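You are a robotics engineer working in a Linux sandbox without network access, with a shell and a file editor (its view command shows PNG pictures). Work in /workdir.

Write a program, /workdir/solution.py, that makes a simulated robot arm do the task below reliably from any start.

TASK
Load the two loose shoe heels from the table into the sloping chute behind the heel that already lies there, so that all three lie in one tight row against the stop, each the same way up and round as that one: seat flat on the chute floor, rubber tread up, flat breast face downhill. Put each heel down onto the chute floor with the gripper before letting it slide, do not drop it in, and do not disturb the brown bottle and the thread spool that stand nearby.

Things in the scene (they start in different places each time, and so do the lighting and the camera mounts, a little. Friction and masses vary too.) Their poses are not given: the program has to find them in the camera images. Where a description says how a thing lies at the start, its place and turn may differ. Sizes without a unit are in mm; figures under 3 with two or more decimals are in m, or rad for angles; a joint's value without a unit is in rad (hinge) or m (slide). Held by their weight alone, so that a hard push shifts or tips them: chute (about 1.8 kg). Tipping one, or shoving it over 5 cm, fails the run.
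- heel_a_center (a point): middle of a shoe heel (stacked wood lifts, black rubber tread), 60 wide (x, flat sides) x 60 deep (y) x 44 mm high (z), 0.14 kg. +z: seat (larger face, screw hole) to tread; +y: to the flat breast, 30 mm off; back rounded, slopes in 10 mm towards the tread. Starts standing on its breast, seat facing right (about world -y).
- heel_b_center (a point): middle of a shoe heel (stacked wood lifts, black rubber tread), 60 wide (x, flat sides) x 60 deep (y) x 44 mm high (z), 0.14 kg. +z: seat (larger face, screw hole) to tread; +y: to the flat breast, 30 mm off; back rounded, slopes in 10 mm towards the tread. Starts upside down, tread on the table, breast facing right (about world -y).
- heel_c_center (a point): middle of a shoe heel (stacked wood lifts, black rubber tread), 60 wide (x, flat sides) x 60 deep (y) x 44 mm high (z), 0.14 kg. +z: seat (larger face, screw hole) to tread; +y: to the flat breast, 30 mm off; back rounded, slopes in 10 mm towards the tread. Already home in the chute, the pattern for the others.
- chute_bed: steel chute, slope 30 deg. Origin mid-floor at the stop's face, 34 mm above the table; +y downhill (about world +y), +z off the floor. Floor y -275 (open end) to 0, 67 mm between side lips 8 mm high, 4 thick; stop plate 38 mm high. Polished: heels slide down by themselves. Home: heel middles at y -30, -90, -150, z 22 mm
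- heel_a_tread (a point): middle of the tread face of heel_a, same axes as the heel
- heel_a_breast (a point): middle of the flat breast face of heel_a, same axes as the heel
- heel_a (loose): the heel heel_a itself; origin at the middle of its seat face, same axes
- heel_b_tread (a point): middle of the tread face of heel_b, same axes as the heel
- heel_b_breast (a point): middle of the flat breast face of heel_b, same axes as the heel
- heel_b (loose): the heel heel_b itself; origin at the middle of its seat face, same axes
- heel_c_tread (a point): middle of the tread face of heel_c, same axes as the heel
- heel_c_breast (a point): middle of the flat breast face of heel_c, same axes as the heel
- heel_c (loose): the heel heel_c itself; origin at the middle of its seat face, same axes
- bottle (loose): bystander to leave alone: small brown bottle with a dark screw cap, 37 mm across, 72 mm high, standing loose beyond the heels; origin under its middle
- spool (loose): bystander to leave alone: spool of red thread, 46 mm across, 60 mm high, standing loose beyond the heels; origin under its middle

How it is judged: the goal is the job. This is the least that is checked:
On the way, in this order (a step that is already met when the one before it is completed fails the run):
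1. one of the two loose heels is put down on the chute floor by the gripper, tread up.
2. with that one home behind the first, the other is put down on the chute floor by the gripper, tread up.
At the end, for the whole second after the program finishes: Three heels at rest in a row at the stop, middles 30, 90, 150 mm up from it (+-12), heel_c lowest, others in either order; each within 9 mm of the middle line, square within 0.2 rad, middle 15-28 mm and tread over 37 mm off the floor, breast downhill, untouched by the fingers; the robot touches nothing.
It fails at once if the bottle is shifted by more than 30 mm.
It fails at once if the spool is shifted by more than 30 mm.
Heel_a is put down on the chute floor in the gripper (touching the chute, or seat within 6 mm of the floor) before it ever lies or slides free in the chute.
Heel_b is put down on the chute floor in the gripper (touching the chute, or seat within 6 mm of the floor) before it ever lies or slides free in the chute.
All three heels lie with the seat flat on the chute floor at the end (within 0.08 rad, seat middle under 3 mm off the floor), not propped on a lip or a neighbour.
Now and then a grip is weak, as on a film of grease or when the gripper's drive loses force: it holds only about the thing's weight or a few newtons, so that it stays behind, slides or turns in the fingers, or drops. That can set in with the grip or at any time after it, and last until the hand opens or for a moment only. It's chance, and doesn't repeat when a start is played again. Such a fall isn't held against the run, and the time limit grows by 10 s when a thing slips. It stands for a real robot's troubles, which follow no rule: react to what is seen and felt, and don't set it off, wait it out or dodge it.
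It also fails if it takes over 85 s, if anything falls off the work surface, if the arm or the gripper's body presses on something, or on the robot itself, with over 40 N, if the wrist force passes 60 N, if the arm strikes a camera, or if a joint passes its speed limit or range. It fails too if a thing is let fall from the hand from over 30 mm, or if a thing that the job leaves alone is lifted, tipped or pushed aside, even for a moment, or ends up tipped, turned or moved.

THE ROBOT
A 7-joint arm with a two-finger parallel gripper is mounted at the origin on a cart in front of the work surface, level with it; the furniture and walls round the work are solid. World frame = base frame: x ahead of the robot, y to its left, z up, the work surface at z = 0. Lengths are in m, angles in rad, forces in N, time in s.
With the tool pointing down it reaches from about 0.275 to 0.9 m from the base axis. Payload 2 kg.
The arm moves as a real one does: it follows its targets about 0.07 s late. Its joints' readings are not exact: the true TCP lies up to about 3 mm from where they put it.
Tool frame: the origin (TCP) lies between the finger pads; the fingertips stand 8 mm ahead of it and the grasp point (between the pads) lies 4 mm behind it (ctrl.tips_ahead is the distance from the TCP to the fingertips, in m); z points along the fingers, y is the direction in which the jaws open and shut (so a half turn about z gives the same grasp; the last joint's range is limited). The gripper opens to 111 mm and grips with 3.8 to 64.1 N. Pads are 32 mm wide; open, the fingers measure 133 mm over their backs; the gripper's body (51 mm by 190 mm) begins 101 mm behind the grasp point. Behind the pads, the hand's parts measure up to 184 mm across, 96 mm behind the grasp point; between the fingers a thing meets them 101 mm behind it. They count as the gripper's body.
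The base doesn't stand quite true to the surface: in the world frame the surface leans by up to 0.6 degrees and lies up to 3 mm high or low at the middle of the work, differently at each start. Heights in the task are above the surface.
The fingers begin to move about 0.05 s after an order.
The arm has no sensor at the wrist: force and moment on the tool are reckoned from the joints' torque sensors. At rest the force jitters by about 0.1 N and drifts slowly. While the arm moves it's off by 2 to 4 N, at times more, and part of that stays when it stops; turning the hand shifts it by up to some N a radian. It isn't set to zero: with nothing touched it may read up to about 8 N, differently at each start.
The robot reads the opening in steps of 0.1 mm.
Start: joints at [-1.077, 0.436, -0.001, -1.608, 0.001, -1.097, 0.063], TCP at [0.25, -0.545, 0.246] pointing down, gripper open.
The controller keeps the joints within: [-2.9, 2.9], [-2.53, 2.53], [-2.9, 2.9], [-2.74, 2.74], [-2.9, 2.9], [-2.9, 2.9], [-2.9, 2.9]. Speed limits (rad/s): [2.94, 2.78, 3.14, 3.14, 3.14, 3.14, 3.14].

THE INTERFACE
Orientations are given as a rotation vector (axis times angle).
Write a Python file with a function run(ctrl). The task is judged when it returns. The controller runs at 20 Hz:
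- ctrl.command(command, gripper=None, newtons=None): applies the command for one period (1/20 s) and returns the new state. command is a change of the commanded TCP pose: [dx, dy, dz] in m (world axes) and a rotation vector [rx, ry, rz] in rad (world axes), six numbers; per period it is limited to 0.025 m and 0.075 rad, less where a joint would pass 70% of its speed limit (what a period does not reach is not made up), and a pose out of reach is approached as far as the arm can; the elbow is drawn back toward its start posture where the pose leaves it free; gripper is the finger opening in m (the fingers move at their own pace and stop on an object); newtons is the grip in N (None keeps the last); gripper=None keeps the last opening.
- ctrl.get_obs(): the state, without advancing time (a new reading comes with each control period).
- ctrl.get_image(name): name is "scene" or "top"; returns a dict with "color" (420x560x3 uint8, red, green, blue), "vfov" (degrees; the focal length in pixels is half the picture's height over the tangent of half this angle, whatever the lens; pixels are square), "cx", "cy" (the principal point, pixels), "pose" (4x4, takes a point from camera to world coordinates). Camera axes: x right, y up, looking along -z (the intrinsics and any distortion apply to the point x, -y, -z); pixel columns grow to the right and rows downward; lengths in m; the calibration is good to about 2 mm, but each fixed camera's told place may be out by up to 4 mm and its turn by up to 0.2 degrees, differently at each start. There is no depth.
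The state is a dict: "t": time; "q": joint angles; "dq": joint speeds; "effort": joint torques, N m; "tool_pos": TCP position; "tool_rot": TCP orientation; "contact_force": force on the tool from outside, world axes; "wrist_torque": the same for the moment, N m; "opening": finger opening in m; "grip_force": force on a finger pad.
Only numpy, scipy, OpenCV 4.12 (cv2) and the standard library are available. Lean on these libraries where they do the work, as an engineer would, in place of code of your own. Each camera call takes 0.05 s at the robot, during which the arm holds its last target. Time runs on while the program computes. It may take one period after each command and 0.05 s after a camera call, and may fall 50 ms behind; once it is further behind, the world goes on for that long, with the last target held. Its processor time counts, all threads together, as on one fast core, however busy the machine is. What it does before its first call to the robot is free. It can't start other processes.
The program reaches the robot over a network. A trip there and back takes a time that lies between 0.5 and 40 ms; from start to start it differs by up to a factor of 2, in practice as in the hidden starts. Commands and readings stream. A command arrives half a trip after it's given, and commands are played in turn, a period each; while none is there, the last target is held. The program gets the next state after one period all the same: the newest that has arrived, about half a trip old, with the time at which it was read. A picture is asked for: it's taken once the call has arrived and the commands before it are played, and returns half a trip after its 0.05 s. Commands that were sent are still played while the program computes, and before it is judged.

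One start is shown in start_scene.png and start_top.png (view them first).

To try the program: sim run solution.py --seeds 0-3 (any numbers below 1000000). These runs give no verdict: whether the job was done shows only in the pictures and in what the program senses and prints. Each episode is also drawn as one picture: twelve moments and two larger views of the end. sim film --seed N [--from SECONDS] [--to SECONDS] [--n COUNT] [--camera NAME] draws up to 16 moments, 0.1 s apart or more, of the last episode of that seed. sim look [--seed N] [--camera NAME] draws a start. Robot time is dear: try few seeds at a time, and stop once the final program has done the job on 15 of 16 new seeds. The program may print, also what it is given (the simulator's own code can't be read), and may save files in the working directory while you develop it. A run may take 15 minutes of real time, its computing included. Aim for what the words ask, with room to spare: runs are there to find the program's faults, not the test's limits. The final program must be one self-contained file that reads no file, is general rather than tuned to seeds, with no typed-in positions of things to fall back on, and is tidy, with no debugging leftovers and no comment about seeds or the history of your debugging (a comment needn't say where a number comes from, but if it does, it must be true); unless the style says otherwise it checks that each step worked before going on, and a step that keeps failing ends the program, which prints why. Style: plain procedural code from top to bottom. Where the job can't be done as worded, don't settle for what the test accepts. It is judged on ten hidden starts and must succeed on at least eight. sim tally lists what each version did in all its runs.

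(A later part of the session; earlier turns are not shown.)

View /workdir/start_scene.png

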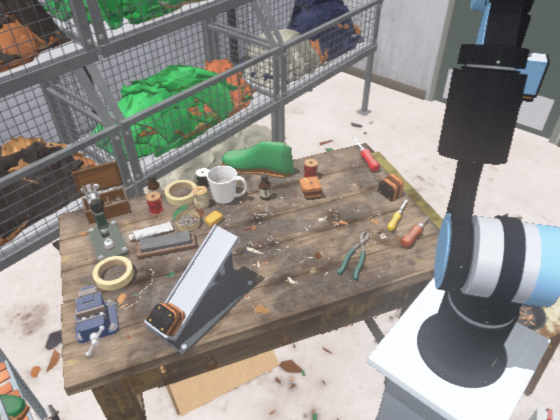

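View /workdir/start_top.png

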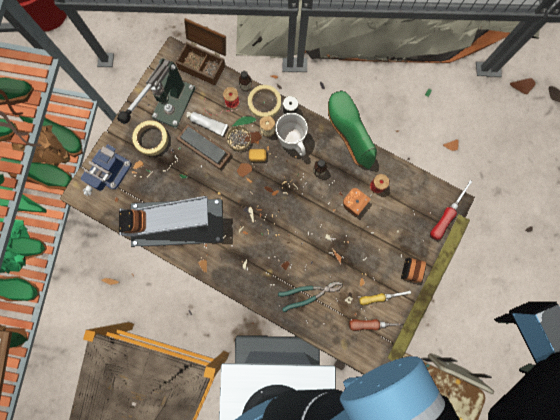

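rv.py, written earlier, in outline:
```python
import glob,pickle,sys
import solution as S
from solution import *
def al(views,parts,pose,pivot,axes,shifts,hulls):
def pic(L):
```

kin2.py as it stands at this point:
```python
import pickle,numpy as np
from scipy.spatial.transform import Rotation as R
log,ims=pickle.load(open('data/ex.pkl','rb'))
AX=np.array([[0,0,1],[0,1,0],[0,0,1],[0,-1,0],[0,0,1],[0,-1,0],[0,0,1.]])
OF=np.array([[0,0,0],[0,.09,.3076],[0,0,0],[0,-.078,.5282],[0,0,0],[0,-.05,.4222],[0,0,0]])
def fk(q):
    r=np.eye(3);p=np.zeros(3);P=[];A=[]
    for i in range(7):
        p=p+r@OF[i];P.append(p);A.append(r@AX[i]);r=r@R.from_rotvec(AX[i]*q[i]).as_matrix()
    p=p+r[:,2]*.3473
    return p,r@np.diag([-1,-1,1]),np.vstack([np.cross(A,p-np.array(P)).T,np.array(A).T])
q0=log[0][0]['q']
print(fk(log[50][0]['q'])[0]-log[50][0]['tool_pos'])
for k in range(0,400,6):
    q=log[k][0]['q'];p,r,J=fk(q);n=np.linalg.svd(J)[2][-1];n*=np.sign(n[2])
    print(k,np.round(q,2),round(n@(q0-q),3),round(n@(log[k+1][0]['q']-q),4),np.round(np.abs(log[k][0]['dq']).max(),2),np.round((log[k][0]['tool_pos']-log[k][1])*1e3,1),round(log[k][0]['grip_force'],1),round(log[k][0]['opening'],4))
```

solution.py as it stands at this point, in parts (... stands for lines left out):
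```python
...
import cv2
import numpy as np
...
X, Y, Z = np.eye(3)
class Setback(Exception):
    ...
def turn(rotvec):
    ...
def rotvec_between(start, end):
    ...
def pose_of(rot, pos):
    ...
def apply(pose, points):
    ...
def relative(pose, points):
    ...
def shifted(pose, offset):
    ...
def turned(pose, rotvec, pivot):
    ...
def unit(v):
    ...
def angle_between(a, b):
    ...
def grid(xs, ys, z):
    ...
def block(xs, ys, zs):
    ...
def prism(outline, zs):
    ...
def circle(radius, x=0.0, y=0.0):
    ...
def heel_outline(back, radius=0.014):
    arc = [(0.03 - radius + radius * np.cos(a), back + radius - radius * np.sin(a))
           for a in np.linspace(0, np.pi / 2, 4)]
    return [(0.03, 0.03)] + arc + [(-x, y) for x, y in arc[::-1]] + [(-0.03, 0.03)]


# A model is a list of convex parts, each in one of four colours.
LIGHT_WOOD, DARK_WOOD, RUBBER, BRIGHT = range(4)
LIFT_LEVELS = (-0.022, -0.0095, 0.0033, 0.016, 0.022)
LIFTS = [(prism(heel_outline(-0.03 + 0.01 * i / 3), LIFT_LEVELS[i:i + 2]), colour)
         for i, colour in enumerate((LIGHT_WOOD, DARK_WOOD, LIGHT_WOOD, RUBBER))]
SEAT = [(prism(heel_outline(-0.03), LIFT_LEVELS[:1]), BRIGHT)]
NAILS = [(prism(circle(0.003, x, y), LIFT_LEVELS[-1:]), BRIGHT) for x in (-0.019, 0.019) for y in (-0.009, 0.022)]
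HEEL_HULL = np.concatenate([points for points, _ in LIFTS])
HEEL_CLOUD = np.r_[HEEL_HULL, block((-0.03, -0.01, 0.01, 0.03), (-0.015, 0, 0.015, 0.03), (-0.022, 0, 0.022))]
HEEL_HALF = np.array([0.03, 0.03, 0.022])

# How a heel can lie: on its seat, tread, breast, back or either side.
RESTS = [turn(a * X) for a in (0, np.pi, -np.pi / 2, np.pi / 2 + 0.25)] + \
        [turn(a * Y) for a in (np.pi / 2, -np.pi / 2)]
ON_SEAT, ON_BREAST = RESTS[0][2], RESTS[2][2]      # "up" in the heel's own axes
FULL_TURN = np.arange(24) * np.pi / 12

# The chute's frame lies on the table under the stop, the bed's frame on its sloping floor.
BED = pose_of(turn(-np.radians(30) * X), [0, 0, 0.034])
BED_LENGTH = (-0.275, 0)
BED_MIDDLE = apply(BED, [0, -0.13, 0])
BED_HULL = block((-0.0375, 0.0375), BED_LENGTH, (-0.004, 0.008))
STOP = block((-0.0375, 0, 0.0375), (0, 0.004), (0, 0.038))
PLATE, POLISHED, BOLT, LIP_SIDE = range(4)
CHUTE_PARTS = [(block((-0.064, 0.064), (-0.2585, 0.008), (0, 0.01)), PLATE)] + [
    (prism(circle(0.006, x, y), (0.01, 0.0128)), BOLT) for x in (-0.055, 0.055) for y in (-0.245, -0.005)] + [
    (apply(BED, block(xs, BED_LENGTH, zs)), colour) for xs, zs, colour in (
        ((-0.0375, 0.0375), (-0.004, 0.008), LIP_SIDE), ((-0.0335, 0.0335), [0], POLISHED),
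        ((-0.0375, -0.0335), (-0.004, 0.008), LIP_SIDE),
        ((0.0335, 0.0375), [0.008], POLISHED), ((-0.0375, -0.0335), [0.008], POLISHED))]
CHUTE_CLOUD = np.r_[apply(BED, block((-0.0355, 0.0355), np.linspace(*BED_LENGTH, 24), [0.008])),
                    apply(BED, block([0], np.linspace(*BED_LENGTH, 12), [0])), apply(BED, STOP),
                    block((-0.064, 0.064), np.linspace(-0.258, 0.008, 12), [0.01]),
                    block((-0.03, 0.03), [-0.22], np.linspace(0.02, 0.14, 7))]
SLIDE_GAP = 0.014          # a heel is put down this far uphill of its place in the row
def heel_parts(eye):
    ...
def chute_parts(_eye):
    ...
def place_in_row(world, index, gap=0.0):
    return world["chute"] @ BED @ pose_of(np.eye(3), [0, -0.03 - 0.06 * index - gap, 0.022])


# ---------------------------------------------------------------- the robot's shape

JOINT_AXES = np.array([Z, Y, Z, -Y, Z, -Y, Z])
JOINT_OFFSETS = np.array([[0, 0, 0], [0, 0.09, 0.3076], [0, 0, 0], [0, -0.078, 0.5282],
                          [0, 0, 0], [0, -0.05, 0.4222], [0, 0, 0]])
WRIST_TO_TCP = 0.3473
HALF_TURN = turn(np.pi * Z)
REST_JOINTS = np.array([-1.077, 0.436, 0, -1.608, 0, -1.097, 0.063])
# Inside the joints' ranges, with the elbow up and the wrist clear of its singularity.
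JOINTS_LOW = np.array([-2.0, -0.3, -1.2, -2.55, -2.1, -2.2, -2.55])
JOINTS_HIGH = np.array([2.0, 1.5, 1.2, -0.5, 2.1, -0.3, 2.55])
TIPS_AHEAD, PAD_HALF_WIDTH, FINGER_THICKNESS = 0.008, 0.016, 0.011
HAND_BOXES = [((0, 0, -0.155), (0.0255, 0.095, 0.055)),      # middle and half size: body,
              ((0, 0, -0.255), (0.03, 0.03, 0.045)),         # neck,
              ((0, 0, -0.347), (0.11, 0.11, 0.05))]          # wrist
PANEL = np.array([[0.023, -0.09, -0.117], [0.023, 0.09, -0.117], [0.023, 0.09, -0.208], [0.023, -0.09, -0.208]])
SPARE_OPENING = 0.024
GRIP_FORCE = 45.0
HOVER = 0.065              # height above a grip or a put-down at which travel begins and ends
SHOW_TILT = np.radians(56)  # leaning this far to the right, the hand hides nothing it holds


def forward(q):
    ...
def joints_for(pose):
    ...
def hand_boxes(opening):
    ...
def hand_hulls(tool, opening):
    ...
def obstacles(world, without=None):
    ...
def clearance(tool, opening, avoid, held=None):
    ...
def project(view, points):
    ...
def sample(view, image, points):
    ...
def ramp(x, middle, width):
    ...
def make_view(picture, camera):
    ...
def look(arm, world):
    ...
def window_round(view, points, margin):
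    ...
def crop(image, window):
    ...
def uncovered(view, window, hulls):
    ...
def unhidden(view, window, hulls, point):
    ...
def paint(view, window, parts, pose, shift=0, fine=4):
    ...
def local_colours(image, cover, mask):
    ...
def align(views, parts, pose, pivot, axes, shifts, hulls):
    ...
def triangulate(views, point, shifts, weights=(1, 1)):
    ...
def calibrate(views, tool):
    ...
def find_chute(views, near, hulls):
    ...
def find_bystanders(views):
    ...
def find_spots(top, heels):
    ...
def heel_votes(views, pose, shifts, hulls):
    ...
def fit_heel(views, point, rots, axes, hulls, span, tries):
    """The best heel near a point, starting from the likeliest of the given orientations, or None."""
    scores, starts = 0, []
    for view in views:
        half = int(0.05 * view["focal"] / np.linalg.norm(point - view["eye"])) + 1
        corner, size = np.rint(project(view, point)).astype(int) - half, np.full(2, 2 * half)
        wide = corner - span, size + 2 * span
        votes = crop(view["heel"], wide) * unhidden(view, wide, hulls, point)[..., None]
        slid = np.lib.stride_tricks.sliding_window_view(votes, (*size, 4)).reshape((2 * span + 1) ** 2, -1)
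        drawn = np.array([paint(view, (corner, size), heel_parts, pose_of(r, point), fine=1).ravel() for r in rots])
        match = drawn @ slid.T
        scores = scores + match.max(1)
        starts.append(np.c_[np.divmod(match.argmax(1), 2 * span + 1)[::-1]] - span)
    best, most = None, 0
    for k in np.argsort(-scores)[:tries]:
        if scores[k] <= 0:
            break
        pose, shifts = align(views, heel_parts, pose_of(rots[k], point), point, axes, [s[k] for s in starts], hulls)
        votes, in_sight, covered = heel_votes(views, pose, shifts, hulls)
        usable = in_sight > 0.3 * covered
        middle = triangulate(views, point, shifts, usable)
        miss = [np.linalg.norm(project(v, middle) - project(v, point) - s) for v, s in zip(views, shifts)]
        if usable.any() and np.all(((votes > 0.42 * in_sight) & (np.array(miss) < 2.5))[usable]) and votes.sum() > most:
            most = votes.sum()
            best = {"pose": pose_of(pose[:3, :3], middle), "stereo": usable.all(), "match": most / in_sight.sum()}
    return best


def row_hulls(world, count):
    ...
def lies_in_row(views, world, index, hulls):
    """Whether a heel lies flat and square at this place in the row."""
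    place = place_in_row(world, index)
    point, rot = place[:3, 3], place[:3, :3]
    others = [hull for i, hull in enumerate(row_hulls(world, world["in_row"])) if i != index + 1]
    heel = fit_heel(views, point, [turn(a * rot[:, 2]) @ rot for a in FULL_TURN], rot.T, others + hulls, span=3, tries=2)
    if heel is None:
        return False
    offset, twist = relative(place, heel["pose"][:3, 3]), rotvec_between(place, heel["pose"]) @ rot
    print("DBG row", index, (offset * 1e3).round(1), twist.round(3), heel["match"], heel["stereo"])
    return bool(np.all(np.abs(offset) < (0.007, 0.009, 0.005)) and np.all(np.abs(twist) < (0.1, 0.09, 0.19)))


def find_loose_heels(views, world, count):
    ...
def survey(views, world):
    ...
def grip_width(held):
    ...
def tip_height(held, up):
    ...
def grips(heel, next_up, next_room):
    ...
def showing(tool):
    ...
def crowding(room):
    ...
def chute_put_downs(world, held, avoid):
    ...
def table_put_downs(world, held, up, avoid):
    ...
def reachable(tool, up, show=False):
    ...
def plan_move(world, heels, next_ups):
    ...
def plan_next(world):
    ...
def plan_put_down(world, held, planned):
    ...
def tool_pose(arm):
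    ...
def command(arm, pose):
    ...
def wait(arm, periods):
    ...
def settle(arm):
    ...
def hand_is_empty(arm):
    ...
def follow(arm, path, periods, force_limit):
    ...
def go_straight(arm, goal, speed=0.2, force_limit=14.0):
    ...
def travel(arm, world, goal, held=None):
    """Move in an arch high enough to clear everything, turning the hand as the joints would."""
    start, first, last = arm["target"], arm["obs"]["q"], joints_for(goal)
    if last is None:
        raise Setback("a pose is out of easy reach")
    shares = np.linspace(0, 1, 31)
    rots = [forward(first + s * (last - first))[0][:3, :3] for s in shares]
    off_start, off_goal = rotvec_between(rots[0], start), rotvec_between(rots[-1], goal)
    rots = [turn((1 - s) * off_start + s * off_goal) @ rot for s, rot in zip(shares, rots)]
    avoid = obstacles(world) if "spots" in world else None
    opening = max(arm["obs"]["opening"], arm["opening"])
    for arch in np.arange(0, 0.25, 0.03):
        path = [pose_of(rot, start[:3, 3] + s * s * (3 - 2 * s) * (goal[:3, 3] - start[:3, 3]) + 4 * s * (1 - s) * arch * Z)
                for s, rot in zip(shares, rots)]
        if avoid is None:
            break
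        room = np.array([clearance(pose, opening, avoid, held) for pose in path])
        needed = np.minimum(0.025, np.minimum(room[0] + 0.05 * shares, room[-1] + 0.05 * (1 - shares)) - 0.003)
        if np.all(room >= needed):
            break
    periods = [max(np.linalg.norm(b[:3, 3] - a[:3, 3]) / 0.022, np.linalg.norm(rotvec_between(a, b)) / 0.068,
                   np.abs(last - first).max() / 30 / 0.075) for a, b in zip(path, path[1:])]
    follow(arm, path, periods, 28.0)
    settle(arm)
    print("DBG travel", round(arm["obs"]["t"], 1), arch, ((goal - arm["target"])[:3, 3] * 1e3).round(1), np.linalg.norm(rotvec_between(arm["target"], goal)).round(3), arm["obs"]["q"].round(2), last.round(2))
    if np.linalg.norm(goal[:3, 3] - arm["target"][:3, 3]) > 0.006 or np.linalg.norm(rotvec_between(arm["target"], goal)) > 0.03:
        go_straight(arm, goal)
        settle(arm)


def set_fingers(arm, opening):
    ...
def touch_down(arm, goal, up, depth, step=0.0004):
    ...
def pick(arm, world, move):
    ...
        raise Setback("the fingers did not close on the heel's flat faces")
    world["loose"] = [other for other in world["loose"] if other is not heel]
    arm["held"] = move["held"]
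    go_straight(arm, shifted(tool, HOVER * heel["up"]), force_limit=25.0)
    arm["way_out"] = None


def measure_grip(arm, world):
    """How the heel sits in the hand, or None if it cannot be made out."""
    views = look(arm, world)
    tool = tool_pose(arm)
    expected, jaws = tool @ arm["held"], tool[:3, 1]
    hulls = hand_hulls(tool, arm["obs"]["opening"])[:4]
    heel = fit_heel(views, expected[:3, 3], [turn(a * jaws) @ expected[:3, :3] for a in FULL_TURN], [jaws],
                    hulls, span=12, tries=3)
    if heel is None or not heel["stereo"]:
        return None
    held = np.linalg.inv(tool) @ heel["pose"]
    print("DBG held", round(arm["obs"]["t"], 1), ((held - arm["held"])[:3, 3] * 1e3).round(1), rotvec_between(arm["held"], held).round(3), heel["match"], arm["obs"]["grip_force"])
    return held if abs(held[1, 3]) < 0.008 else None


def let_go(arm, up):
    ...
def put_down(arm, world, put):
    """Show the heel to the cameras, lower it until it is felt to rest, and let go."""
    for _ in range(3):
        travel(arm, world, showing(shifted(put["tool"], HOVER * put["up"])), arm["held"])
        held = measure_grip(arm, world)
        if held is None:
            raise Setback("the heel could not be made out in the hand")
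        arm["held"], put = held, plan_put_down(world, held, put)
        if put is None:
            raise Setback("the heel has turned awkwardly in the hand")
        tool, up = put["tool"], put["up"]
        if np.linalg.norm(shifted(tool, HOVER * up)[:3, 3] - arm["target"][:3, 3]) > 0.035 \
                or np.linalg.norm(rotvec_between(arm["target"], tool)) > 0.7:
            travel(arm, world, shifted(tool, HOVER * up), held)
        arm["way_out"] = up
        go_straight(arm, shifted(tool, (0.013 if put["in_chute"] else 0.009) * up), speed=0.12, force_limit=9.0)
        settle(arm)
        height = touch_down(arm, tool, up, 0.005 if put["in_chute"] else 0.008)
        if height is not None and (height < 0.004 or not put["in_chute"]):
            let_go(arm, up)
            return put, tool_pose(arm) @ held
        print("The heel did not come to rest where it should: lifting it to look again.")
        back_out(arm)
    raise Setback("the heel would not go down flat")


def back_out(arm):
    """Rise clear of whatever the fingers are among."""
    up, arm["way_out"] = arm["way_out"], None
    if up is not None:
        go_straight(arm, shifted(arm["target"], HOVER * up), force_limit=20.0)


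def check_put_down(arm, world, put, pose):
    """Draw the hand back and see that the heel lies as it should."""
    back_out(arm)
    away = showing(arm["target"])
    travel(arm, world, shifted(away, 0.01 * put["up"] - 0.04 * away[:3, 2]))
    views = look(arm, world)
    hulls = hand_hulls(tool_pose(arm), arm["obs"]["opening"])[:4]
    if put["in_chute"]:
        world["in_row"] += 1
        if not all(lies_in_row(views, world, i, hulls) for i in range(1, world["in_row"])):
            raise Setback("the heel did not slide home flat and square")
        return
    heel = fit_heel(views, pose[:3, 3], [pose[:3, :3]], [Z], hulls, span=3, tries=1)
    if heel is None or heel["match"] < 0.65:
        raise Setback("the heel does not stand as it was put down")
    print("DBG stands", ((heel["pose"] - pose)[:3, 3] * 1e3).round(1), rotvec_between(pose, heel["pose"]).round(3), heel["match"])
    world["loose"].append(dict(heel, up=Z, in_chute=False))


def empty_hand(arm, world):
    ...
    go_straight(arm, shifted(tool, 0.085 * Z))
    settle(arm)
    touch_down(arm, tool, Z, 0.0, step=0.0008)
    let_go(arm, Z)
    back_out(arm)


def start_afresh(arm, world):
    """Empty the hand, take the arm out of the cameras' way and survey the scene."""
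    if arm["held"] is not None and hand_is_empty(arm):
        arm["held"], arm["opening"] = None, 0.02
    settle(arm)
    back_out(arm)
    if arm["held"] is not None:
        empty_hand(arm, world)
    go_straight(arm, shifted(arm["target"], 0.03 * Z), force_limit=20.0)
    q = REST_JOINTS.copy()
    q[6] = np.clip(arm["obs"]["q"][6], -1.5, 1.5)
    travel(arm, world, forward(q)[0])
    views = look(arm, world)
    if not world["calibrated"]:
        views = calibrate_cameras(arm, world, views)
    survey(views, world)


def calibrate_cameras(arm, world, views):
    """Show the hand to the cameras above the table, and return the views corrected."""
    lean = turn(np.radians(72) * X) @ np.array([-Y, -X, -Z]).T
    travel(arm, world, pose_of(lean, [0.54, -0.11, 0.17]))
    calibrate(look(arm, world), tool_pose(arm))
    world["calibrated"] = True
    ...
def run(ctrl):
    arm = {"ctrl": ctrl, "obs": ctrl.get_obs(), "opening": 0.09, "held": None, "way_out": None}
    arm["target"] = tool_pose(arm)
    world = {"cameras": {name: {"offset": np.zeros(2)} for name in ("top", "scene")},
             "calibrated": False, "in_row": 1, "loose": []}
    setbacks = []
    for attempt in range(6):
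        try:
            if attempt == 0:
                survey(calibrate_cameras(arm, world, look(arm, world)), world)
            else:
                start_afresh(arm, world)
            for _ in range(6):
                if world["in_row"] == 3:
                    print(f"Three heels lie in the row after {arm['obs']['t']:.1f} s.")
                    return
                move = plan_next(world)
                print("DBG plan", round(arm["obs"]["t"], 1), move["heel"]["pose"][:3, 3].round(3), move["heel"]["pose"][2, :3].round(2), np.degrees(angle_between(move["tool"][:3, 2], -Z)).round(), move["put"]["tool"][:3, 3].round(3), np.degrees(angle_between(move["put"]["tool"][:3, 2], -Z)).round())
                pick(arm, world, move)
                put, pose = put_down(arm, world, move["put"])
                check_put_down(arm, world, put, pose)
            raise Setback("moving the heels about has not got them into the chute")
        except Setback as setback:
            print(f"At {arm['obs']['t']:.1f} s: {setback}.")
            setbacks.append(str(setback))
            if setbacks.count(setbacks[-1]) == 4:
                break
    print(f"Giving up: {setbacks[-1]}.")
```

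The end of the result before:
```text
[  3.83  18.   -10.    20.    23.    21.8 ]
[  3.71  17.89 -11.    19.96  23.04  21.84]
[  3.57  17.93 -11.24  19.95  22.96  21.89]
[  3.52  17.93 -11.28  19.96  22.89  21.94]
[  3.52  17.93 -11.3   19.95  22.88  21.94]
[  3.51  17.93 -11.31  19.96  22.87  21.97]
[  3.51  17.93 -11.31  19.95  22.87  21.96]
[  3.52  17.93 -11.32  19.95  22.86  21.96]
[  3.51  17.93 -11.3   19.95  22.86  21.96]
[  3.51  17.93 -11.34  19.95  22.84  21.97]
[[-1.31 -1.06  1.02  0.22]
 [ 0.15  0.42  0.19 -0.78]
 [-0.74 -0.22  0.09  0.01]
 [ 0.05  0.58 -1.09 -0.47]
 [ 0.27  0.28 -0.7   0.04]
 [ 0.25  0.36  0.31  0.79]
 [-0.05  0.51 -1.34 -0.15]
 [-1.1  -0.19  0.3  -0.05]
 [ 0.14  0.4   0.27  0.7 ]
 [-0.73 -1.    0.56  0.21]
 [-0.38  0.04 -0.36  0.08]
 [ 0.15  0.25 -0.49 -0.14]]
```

```bash
cd /workdir; python3 - <<'E'
s=open('solution.py').read()
s=s.replace('''NAILS = [(prism(circle(0.003, x, y), LIFT_LEVELS[-1:]), BRIGHT) for x in (-0.019, 0.019) for y in (-0.009, 0.022)]''','''NAILS = [(prism(circle(0.0033, side * x, y), LIFT_LEVELS[-1:]), BRIGHT)
         for side in (-1, 1) for x, y in ((0.018, -0.0113), (0.02, 0.0229))]''')
s=s.replace('''[turn(a * rot[:, 2]) @ rot for a in FULL_TURN], rot.T, others + hulls, span=3, tries=2)''','''[rot], rot.T, others + hulls, span=3, tries=1)''')
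s=s.replace('''        if usable.any() and np.all(((votes > 0.42 * in_sight) & (np.array(miss) < 2.5))[usable]) and votes.sum() > most:
''','''        agreed = (votes > 0.25 * in_sight) & (np.array(miss) < 2.5)
        if usable.any() and agreed[usable].all() and votes.sum() > max(most, 0.45 * in_sight.sum()):
''')
open('solution.py','w').write(s)
E
cat > g2.py <<'E'
from rv import *
for f in sorted(glob.glob('rec/*.pkl')):
    print(f)
    for k,n,vs,arm,w in replay(f,('measure_grip','check_put_down','start_afresh')):
        if n=='measure_grip':
            h=measure_grip(arm,w)
            if h is not None: T=tool_pose(arm);print('      world lateral',(h[1,3]*np.sign(T[0,1])*1e3).round(1))
        elif n=='check_put_down' and arm['target'][1,3]>0:
            w['in_row']+=1
            for i in range(w['in_row']): lies_in_row(vs,w,i,hand_hulls(tool_pose(arm),arm['obs']['opening'])[:4])
        elif n=='start_afresh' and w['in_row']==3:
            for i in range(w['in_row']): lies_in_row(vs,w,i,[])
# panel
rows=[]
def add(ep,v,j,T):
    s=np.sign(relative(T,v['eye'])[0]);P=PANEL*[s,1,1]
    _,sh=align([v,v],lambda e:[(P,0)],T,apply(T,P.mean(0)),np.zeros((0,3)),np.zeros((2,2))+base,[])
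    c=P.mean(0);d=[project(v,apply(T,c+e))-project(v,apply(T,c)) for e in (s*.001*X,.001*Z)]
    rows.append((ep,j,sh[0],np.array(d).T))
log,ims=pickle.load(open('data/ex.pkl','rb'))
for k,j in [(1,0),(2,0),(3,0),(4,0),(5,0),(6,0),(7,0),(0,1),(4,1),(5,1),(6,1),(7,1),(9,1)]:
    o,d=ims[k];base=np.array([(.3,-.4),(2.5,.9)][j]);cam={'offset':np.zeros(2)};make_view(ims[5][1][('top','scene')[j]],cam)
    add(0,make_view(d[('top','scene')[j]],cam),j,pose_of(turn(o['tool_rot']),o['tool_pos']))
A=np.concatenate([np.c_[d,np.eye(2)*(j==0),np.eye(2)*(j==1)] for _,j,s,d in rows]);b=np.concatenate([s for _,j,s,d in rows])
x=np.linalg.lstsq(A,b,rcond=None)[0];print(x,(A@x-b).reshape(-1,2).T)
E
python3 g2.py
```

```text
rec/r395900.pkl
DBG held 11.3 [-3.9 -1.3  2.3] [-0.    -0.008  0.   ] 0.67186254 44.81480609827486
      world lateral -1.3
DBG row 0 [ 0.7 -2.2  2. ] [-0.031 -0.017  0.003] 0.6658675 True
DBG row 1 [ 2.4  0.  -0.1] [ 0.003 -0.025 -0.031] 0.7265736 True
DBG held 25.1 [2.5 1.  0. ] [ 0.    -0.014 -0.   ] 0.89328027 44.91320563625777
      world lateral -1.0
DBG held 37.2 [-4.7 -1.3  1.1] [ 0.    -0.019 -0.   ] 0.68299747 44.88327312050387
      world lateral -1.3
DBG row 0 [ 0.8 -2.2  2. ] [-0.037 -0.017  0.006] 0.663832 True
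DBG row 1 [ 2.4 -0.2  0.3] [ 0.002 -0.02  -0.009] 0.67217445 True
DBG row 2 [ 0.3 -0.   0.1] [0.029 0.025 0.003] 0.71919304 True
rec/r414028.pkl
DBG held 10.5 [-2.5 -1.9  1.6] [ 0.    -0.012 -0.   ] 0.68996745 44.998014954908285
      world lateral -1.9
DBG row 0 [-0.5 -1.1  1.7] [-0.019 -0.012  0.004] 0.619461 True
DBG row 1 [ 1.9 -0.1  1. ] [-0.012 -0.01  -0.005] 0.6880944 True
DBG held 24.3 [3.5 1.7 0.6] [-0.     0.002 -0.   ] 0.7836015 44.89052714430727
      world lateral -1.7
DBG held 35.6 [4.6 1.7 0.8] [0.    0.015 0.   ] 0.6948611 44.88925762125291
      world lateral -1.7
DBG row 0 [-0.5 -1.   1.7] [-0.02  -0.011  0.011] 0.609926 True
DBG row 1 [ 2.  -0.4  1.2] [-0.018 -0.018  0.005] 0.63391453 True
DBG row 2 [-0.   0.1  0.5] [0.01  0.003 0.007] 0.65314645 True
DBG row 0 [-0.6 -1.5  2.3] [-0.04  -0.019  0.007] 0.62324584 True
DBG row 1 [ 2.3 -0.8  1.1] [-0.042 -0.03  -0.002] 0.6491998 True
DBG row 2 [ 0.5 -0.   0.4] [ 0.001 -0.025 -0.002] 0.62017417 True
DBG row 0 [-0.2 -0.5  1.2] [-0.006 -0.007  0.014] 0.61349 True
DBG row 1 [ 2.6 -0.6  0.8] [-0.031 -0.028  0.002] 0.6544781 True
DBG row 2 [ 0.6 -0.1  0.3] [-0.002 -0.022 -0.002] 0.6226286 True
DBG row 0 [-0.1 -0.6  1.1] [-0.009 -0.005  0.016] 0.6145268 True
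DBG row 1 [ 2.4 -0.3  0.9] [-0.016 -0.021  0.003] 0.64288265 True
DBG row 2 [ 0.8 -0.1  0.6] [ 0.007 -0.039  0.   ] 0.61801326 True
DBG row 0 [-0.1 -0.7  1.2] [-0.013 -0.012  0.015] 0.6235113 True
DBG row 1 [ 2.5 -0.2  0.9] [-0.008 -0.025  0.006] 0.64062065 True
DBG row 2 [ 0.6 -0.1  0.2] [-0.002 -0.021 -0.004] 0.61350346 True
rec/r417352.pkl
DBG held 12.3 [-1.6 -3.3  2.3] [0.    0.009 0.   ] 0.6665057 44.936643813271075
      world lateral -3.3
DBG row 0 [-0.2 -1.7  2.9] [-0.019 -0.052 -0.006] 0.62359595 True
DBG row 1 [0.5 0.2 1.1] [-0.009 -0.024 -0.025] 0.6944595 True
DBG held 27.0 [1.9 0.2 1.5] [-0.    -0.027  0.   ] 0.7495398 44.9879525823053
      world lateral -0.2
DBG held 38.2 [4.7 3.  3.3] [-0.     0.007  0.   ] 0.6743476 44.92677585454658
      world lateral -3.0
DBG row 0 [-0.5 -2.2  3.4] [-0.057 -0.044 -0.012] 0.6297499 True
DBG row 1 [0.8 0.1 1.1] [-0.007 -0.042 -0.017] 0.6488407 True
DBG row 2 [-1.2  0.1  1.6] [ 0.004 -0.008 -0.011] 0.7051903 True
rec/r418525.pkl
DBG held 11.7 [-7.3  0.2  0.8] [-0.    -0.024  0.   ] 0.6617656 44.99297485497664
      world lateral 0.2
DBG held 30.7 [-8.9  0.5  2.4] [-0.   -0.02  0.  ] 0.6540977 44.99865918595053
      world lateral 0.5
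DBG held 49.2 [-8.9  0.2  2.4] [ 0.    -0.014 -0.   ] 0.65719247 45.00081261526361
      world lateral 0.2
DBG held 67.3 [-9.1  0.3  2.4] [-0.    -0.017  0.   ] 0.6510295 45.001371828660986
      world lateral 0.3
[ 0.313 -1.038  0.277 -0.647  2.138  0.756] [[-0.441 -0.637  0.624  0.215  0.055  0.073  0.111  0.106  0.008  0.011  0.049 -0.435  0.261]
 [-0.002 -0.034 -0.253  0.094  0.134  0.14  -0.077 -0.148 -0.293 -0.26  -0.259  0.202  0.759]]
```

```bash
cd /workdir; cat > g3.py <<'E'
from rv import *
import old,copy,io,contextlib
for f in sorted(glob.glob('rec/*.pkl')):
    print(f)
    for k,n,vs,arm,w in replay(f,('measure_grip','check_put_down','calibrate_cameras')):
        T=tool_pose(arm);c=apply(T,PANEL.mean(0)*[np.sign(T[2,0]),1,1]);r=[]
        for fn in (calibrate,old.calibrate):
            v2=[dict(v,camera={'offset':np.zeros(2)}) for v in vs]
            try:
                with contextlib.redirect_stdout(io.StringIO()): fn(v2,T)
            except Exception as e: r.append('x');continue
            sh=[v['camera']['offset'] for v in v2];r.append((np.ravel(sh).round(1),((triangulate(vs,c,sh)-c)*1e3).round(1)))
        print('  ',n[:8],T[:3,3].round(2),int(np.sign(T[0,1])),*[x for y in r for x in y])
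E
python3 g3.py
```

```text
rec/r395900.pkl
   calibrat [ 0.54 -0.11  0.17] -1 [ 0.4  0.7 -1.1 -1.4] [-0.4  1.8  5.1] [ 0.   1.1 -1.1 -0.9] [-1.2  2.5  4.1]
   measure_ [0.57 0.29 0.17] 1 [ 0.8 -0.4  0.4 -0.3] [ 0.9 -1.9 -0.8] [0.4 0.2 0.4 0.5] [-0.2 -0.8 -1.7]
   check_pu [0.57 0.26 0.2 ] 1 [ 0.8 -0.4  0.3 -0.4] [ 0.9 -1.8 -0.4] [0.4 0.2 0.4 0.3] [-0.3 -0.8 -1.1]
   measure_ [ 0.49 -0.15  0.09] -1 [ 0.   0.8  0.1 -0. ] [-1.6  0.7  1.2] [-1.6 -2.1 -0.   0.4] [ 2.8  1.9 -1.2]
   check_pu [ 0.49 -0.19  0.13] -1 [-0.1  0.8 -0.3 -0.1] [-1.1  1.3  1.4] [-1.  -0.6 -0.3  0.4] [ 0.8  1.8 -0.5]
   measure_ [0.57 0.24 0.2 ] 1 [ 0.7 -0.3  0.3 -0.3] [ 0.8 -1.6 -0.5] [0.3 0.2 0.5 0.4] [-0.6 -0.8 -1.1]
   check_pu [0.57 0.21 0.23] 1 [ 0.8 -0.3  0.3 -0.4] [ 0.8 -1.7 -0.3] [0.3 0.2 0.5 0.3] [-0.5 -0.8 -0.9]
rec/r414028.pkl
   calibrat [ 0.54 -0.11  0.17] -1 [ 0.3 -0.8 -0.6  1.8] [ 3.6 -2.9 -8.8] [ 0.1 -0.7 -0.5  2.2] [  3.3  -2.8 -10.2]
   measure_ [0.58 0.25 0.17] 1 [ 0.  -0.2  0.6 -0.2] [-0.3 -0.6  0.6] x
   check_pu [0.57 0.22 0.2 ] 1 [-0.  -0.3  0.6 -0.2] [-0.2 -0.6  0.6] [-0.2 -0.   0.9 -0.1] [-1.1 -0.3  1.1]
   measure_ [ 0.45 -0.28  0.09] -1 [ 0.   0.5 -0.   0.1] [-0.8  0.5  0.3] x
   check_pu [ 0.45 -0.31  0.12] -1 [ 0.   0.4 -0.1  0.1] [-0.4  0.2 -0.1] x
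   measure_ [0.57 0.2  0.2 ] -1 [ 0.  -0.2  0.5 -0. ] [-0.2 -0.5  0.2] [-0.2  0.1  0.7 -0.2] [-1.2 -0.1  1.3]
   check_pu [0.56 0.18 0.23] -1 [-0.  -0.2  0.6 -0.2] [-0.3 -0.4  0.8] [-0.2  0.   0.4  0.5] [-0.5  0.1 -0.9]
rec/r417352.pkl
   calibrat [ 0.54 -0.11  0.17] -1 [ 2.  -0.1 -0.3 -1.6] [ 1.3 -3.1  3. ] [ 1.6  0.2 -0.2 -1.2] [ 0.6 -2.4  2.1]
   measure_ [0.57 0.32 0.17] 1 [ 0.1  0.   0.3 -0.1] [-0.3 -0.4  0.3] [-0.3  0.5  0.4  0.6] [-1.4  0.7 -0.5]
   check_pu [0.58 0.29 0.2 ] 1 [ 0.  -0.1  0.2 -0.2] [-0.1 -0.2  0.6] [-0.3  0.4  0.3  0.4] [-1.3  0.6 -0.1]
   measure_ [ 0.45 -0.27  0.09] -1 [ 0.2  0.6  0.2 -0.1] [-1.2  0.3  1.1] x
   check_pu [ 0.45 -0.31  0.12] -1 [ 0.2  0.5 -0.1 -0.2] [-0.7  0.5  1. ] x
   measure_ [0.58 0.27 0.2 ] -1 [-0.2  0.   0.2  0.1] [-0.3  0.2  0.1] [-0.4  0.5  0.4  0.6] [-1.4  0.7 -0.5]
   check_pu [0.58 0.24 0.23] -1 [-0.1 -0.1  0.2 -0.1] [-0.2  0.   0.6] [-0.4  0.4  0.5  0.3] [-1.4  0.5  0.3]
rec/r418525.pkl
   calibrat [ 0.54 -0.11  0.17] -1 [ 0.1  2.3  0.1 -1. ] [-4.5  3.1  6.6] [-0.2  2.6  0.3 -0.4] [-5.5  3.5  5.4]
   measure_ [0.61 0.31 0.17] 1 [ 0.9 -0.5  0.7  0.1] [ 1.1 -2.2 -2.2] [ 0.5 -0.1  0.7  0.9] [ 0.3 -1.2 -3.5]
   measure_ [0.61 0.31 0.17] 1 [ 0.9 -0.5  0.7  0. ] [ 1.1 -2.2 -1.9] [ 0.5 -0.1  0.7  0.9] [ 0.3 -1.2 -3.5]
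   measure_ [0.61 0.31 0.17] 1 [ 0.9 -0.5  0.8 -0. ] [ 1.  -2.3 -1.7] [ 0.5 -0.1  0.7  0.8] [ 0.2 -1.2 -3.2]
   measure_ [0.61 0.31 0.17] 1 [ 0.9 -0.5  0.7 -0.1] [ 1.1 -2.3 -1.7] [ 0.5 -0.1  0.7  0.8] [ 0.3 -1.3 -3.3]
```

```bash
cd /workdir; python3 - <<'E'
s=open('solution.py').read()
s=s.replace("PANEL = np.array([[0.023, -0.09, -0.117], [0.023, 0.09, -0.117], [0.023, 0.09, -0.208], [0.023, -0.09, -0.208]])","PANEL = block([0.0257], (-0.09, 0.09), (-0.208, -0.1175))    # the blue side of the body")
s=s.replace("(-0.2585, 0.008), (0, 0.01))","(-0.258, 0.008), (0, 0.008))").replace("(0.01, 0.0128))","(0.008, 0.0105))")
open('solution.py','w').write(s)
E
OMP_NUM_THREADS=1 python3 off.py | grep 'DBG row'
cat >> hook.txt <<'E'
_let_go = let_go
def let_go(arm, up):
    if up[2] < .95 and _REC and TOUCHLOOK: touchlook(arm, _W[0])
    _let_go(arm, up)
def touchlook(arm, world): look(arm, world)
_W = []
_survey = survey
def survey(views, world):
    _W[:] = [world]; _survey(views, world)
TOUCHLOOK = True
E
mkdir -p rec_old; mv rec/* rec_old; cat solution.py hook.txt > dev.py; sim run dev.py --seeds 4,6,7,8 | grep -v -e 'DBG travel' -e bottle -e spool -e panel
```

```text
DBG row 0 [-0.1  0.4  1.7] [-0.013 -0.015 -0.004] 0.6840441 True
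DBG row 0 [-1.2 -2.2  2.7] [ 0.013 -0.002  0.022] 0.7136459 True
DBG row 0 [-0.3  0.3  1.6] [-0.01  -0.014  0.009] 0.6710532 True
DBG row 0 [-0.  -0.4  1.6] [-0.004 -0.043 -0.007] 0.6883463 True
DBG row 0 [ 0.4  0.9 -1.1] [-0.023  0.006  0.   ] 0.6865783 True
DBG row 0 [ 0.6 -0.3  1.3] [ 0.004 -0.017  0.007] 0.7043117 True
DBG row 0 [0.2 0.8 0.9] [-0.012 -0.005 -0.002] 0.7079469 True
DBG row 0 [-1.2 -0.3  2.9] [-0.012 -0.018 -0.003] 0.69572103 True
DBG row 0 [0.5 0.5 0.7] [-0.009 -0.013 -0.005] 0.6909305 True
DBG row 0 [ 0.9  0.8 -0.1] [0.005 0.008 0.002] 0.7084293 True
DBG row 0 [0.1 0.7 0.6] [-0.008 -0.015  0.001] 0.7009001 True
DBG row 0 [ 0.  -0.1  0.2] [-0.029 -0.018 -0.004] 0.7028692 True
seed 4: ran (44.38 s, 2.67 s of it while the program computed)
  peaks (forces smoothed over 0.04 s; joint_speed as a share of its limit): {'wrist_N': 4.01, 'joint_speed': 0.63}
  printed:
    DBG calib [array([0.05, 2.35]), array([ 0.03, -0.29])]
    DBG row 0 [ 0.5  1.2 -1.1] [-0.024  0.    -0.004] 0.70705235 True
    DBG plan 2.6 [ 0.563 -0.085  0.032] [ 0. -1.  0.] 24.0 [0.603 0.277 0.114] 36.0
    DBG grip 8.8 0.059902 45.00197349640075 [-0.3 -0.7 -0.8]
    DBG held 11.9 [-4.8  0.5  2. ] [ 0.    -0.029 -0.   ] 0.6712986 44.998189928282954
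    DBG touch 15.2 -0.4 [-0. -0.  0.] [ 0.  -0.1 -0.   0.  -0.3 -0.4  1.7  2.7] 3.9
    DBG row 1 [ 1.   1.6 -2.1] [-0.036  0.002 -0.024] 0.6936311 True
    DBG plan 17.8 [ 0.441 -0.401  0.028] [ 0.  0. -1.] 24.0 [ 0.45  -0.275  0.035] 66.0
    DBG grip 23.2 0.059902 44.99443246051669 [-0.4 -0.1 -0.3]
    DBG held 26.1 [-2.9  3.1  4.3] [ 0.    -0.012 -0.   ] 0.7995789 44.99532522750087
    DBG touch 28.6 1.9 [ 0.5 -0.6  0. ] [ 0.2  0.  -0.1 -0.2 -0.2 -0.   1.9  3.8] 4.0
    DBG stands [0.1 0.1 0.1] [ 0.    -0.    -0.016] 0.82628405
    DBG plan 30.4 [ 0.45  -0.27   0.035] [-0. -1. -0.] 16.0 [0.594 0.226 0.143] 44.0
    DBG grip 33.9 0.059902 45.00594660575693 [-0.8 -1.4 -0.4]
    DBG held 37.2 [ 7.4 -0.1  5.2] [-0.    -0.042 -0.   ] 0.67070794 44.99991316348314
    DBG touch 40.4 0.8 [ 0. -0.  0.] [-0.1 -0.   0.3  0.1  0.   0.1  0.2  2.6] 2.4
    DBG row 1 [ 0.5  1.6 -2.1] [-0.03   0.024 -0.01 ] 0.63886917 True
    DBG row 2 [-0.3  1.2 -0.7] [-0.013 -0.001 -0.013] 0.68377316 True
    Three heels lie in the row after 42.9 s.
    REC rec/r418525.pkl
seed 6: ran (45.78 s, 2.56 s of it while the program computed)
  peaks (forces smoothed over 0.04 s; joint_speed as a share of its limit): {'wrist_N': 4.62, 'joint_speed': 0.64}
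  printed:
    DBG calib [array([ 1.26, -0.32]), array([-0.93, -0.93])]
    DBG row 0 [-0.   0.1  1.2] [-0.014 -0.006  0.002] 0.7060011 True
    DBG plan 2.6 [ 0.469 -0.349  0.035] [ 0. -1.  0.] 24.0 [0.564 0.349 0.12 ] 36.0
    DBG grip 8.7 0.05978 44.812454170241836 [-0.6 -0.2 -1.1]
    DBG held 12.5 [ 0.1 -3.3  3.9] [-0.    -0.013 -0.   ] 0.65603995 44.7980897612797
    DBG touch 15.9 0.1 [-0.1 -0.   0. ] [ 0.1 -0.2 -0.   0.1 -0.1  0.2  2.   2.7] 3.6
    DBG row 1 [ 1.7  0.8 -0.1] [-0.021 -0.025 -0.028] 0.6854611 True
    DBG plan 18.5 [ 0.478 -0.049  0.026] [ 0.  0. -1.] 24.0 [ 0.45  -0.275  0.035] 66.0
    DBG grip 23.7 0.059902 44.83304997906089 [ 0.2 -0.6  0.6]
    DBG held 27.0 [-1.9  2.1  3.3] [ 0.    -0.021 -0.   ] 0.7707637 44.82781235128641
    DBG touch 29.8 -0.1 [-0.1  0.1  0. ] [-0.1  0.   0.1 -0.   0.1 -0.2  1.   3. ] 3.1
    DBG stands [-0.6 -0.1  0.7] [-0.     0.     0.001] 0.85832894
    DBG plan 31.7 [ 0.45  -0.27   0.034] [ 0. -1. -0.] 16.0 [0.561 0.298 0.149] 44.0
    DBG grip 35.2 0.05978 44.868124451022595 [-0.8 -1.4 -0.3]
    DBG held 38.6 [1.2 3.3 2.7] [0.    0.003 0.   ] 0.6208667 34.93825442579691
    DBG touch 41.8 0.2 [ 0. -0.  0.] [ 0.   0.   0.1 -0.1 -0.1 -0.   1.6  2.5] 2.9
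    DBG row 1 [ 0.8 -0.2  0.6] [-0.066 -0.021 -0.027] 0.6899177 True
    DBG row 2 [ 1.2  1.1 -0.6] [-0.027 -0.013 -0.031] 0.6363887 True
    Three heels lie in the row after 44.3 s.
    REC rec/r395952.pkl
seed 7: ran (45.15 s, 2.9 s of it while the program computed)
  peaks (forces smoothed over 0.04 s; joint_speed as a share of its limit): {'wrist_N': 7.19, 'joint_speed': 0.67}
  printed:
    DBG calib [array([ 0.46, -0.27]), array([0.92, 1.16])]
    DBG row 0 [-1.2 -0.4  2.3] [-0.004 -0.018 -0.002] 0.68182594 True
    DBG plan 2.7 [ 0.52  -0.112  0.03 ] [ 0. -1.  0.] 24.0 [0.557 0.318 0.118] 36.0
    DBG grip 8.6 0.05978 44.99990516487742 [-0.4 -1.1 -0.8]
    DBG held 11.6 [-1.1 -3.   0.8] [-0.    -0.025 -0.   ] 0.6977695 44.99923770519672
    DBG touch 14.8 1.3 [-0.  0. -0.] [ 0.2  0.2 -0.3 -0.  -0.  -0.1  2.   3.3] 6.4
    DBG row 1 [ 2.2 -0.4  1. ] [-0.021 -0.034 -0.015] 0.7404566 True
    DBG plan 17.4 [ 0.482 -0.309  0.02 ] [ 0.  0. -1.] 32.0 [ 0.49  -0.156  0.03 ] 58.0
    DBG grip 22.8 0.059902 44.9102633446455 [-0.3 -0.2 -0.2]
    DBG held 25.7 [-0.6  1.   2. ] [-0.    -0.035 -0.   ] 0.8700157 44.912039805203676
    DBG touch 28.4 1.2 [ 0.3 -0.2  0. ] [ 0.  -0.  -0.1  0.1  0.2  0.3  0.5  2.5] 3.4
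    DBG stands [-1.7  0.5  0.6] [ 0.    -0.    -0.006] 0.87958515
    DBG plan 30.3 [ 0.488 -0.15   0.03 ] [-0. -1.  0.] 24.0 [0.551 0.267 0.148] 36.0
    DBG grip 34.7 0.05978 44.958670266189955 [-0.2 -0.  -0.5]
    DBG held 37.8 [-1.2 -2.9  1.4] [ 0.    -0.005  0.   ] 0.68600684 44.954995263506135
    DBG touch 41.1 0.4 [-0.  0. -0.] [ 0.2 -0.   0.  -0.2 -0.  -0.2  0.8  2.9] 5.3
    DBG row 1 [ 1.  -0.3  1.9] [-0.006 -0.009 -0.02 ] 0.68854 True
    DBG row 2 [ 1.   0.5 -0.2] [-0.008 -0.005 -0.005] 0.72543466 True
    Three heels lie in the row after 43.7 s.
    REC rec/r439600.pkl
seed 8: ran (45.15 s, 2.75 s of it while the program computed)
  peaks (forces smoothed over 0.04 s; joint_speed as a share of its limit): {'wrist_N': 4.83, 'joint_speed': 0.58}
  printed:
    DBG calib [array([1.05, 0.77]), array([-0.62, -1.44])]
    DBG row 0 [ 0.3 -0.6  1.5] [-0.01  -0.011 -0.005] 0.69505525 True
    DBG plan 2.7 [ 0.498 -0.329  0.031] [ 0. -1.  0.] 24.0 [0.555 0.366 0.113] 36.0
    DBG grip 8.7 0.059902 45.00383216414207 [-0.6 -0.2 -1.1]
    DBG held 12.4 [-0.5 -1.4  2.6] [ 0.    -0.019  0.   ] 0.7041386 45.0013881495795
    DBG touch 15.7 1.3 [-0.   0.1 -0. ] [-0.   0.2  0.2  0.1 -0.2 -0.1  0.2  2.2] 4.4
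    DBG row 1 [1.7 0.1 0.3] [-0.007 -0.004 -0.007] 0.686673 True
    DBG plan 18.3 [ 0.487 -0.123  0.023] [ 0.  0. -1.] 32.0 [ 0.45  -0.276  0.032] 58.0
    DBG grip 23.8 0.059902 45.01094087027013 [-0.5 -0.4 -0.2]
    DBG held 26.8 [-4.2  2.6  4.8] [-0.    -0.044  0.   ] 0.7690317 44.99960359011311
    DBG touch 29.5 1.3 [ 0.4 -0.5  0. ] [-0.  -0.  -0.   0.   0.1  0.   0.7  4. ] 3.9
    DBG stands [-0.2  0.2  0.1] [-0.     0.     0.008] 0.7550611
    DBG plan 31.4 [ 0.45  -0.27   0.032] [-0. -1. -0.] 16.0 [0.561 0.315 0.143] 44.0
    DBG grip 34.7 0.05978 44.999638130609654 [-0.8 -1.5 -0.4]
    DBG held 38.2 [2.2 1.3 3.9] [-0.    -0.052  0.   ] 0.68951494 44.99968506395817
    DBG touch 41.4 2.1 [ 0. -0.  0.] [ 0.3 -0.1 -0.1  0.1  0.2  0.2  0.2  3.7] 2.9
    DBG row 1 [ 1.  -0.4  0.8] [-0.022 -0.01  -0.007] 0.64034235 True
    DBG row 2 [ 1.9  0.2 -0.4] [-0.016 -0.025 -0.011] 0.6933574 True
    Three heels lie in the row after 43.6 s.
    REC rec/r418048.pkl
seed 4 drawn, picture: /workdir/pics/film_31_4.png
seed 6 drawn, picture: /workdir/pics/film_31_6.png
seed 7 drawn, picture: /workdir/pics/film_31_7.png
seed 8 drawn, picture: /workdir/pics/film_31_8.png
4 run
```

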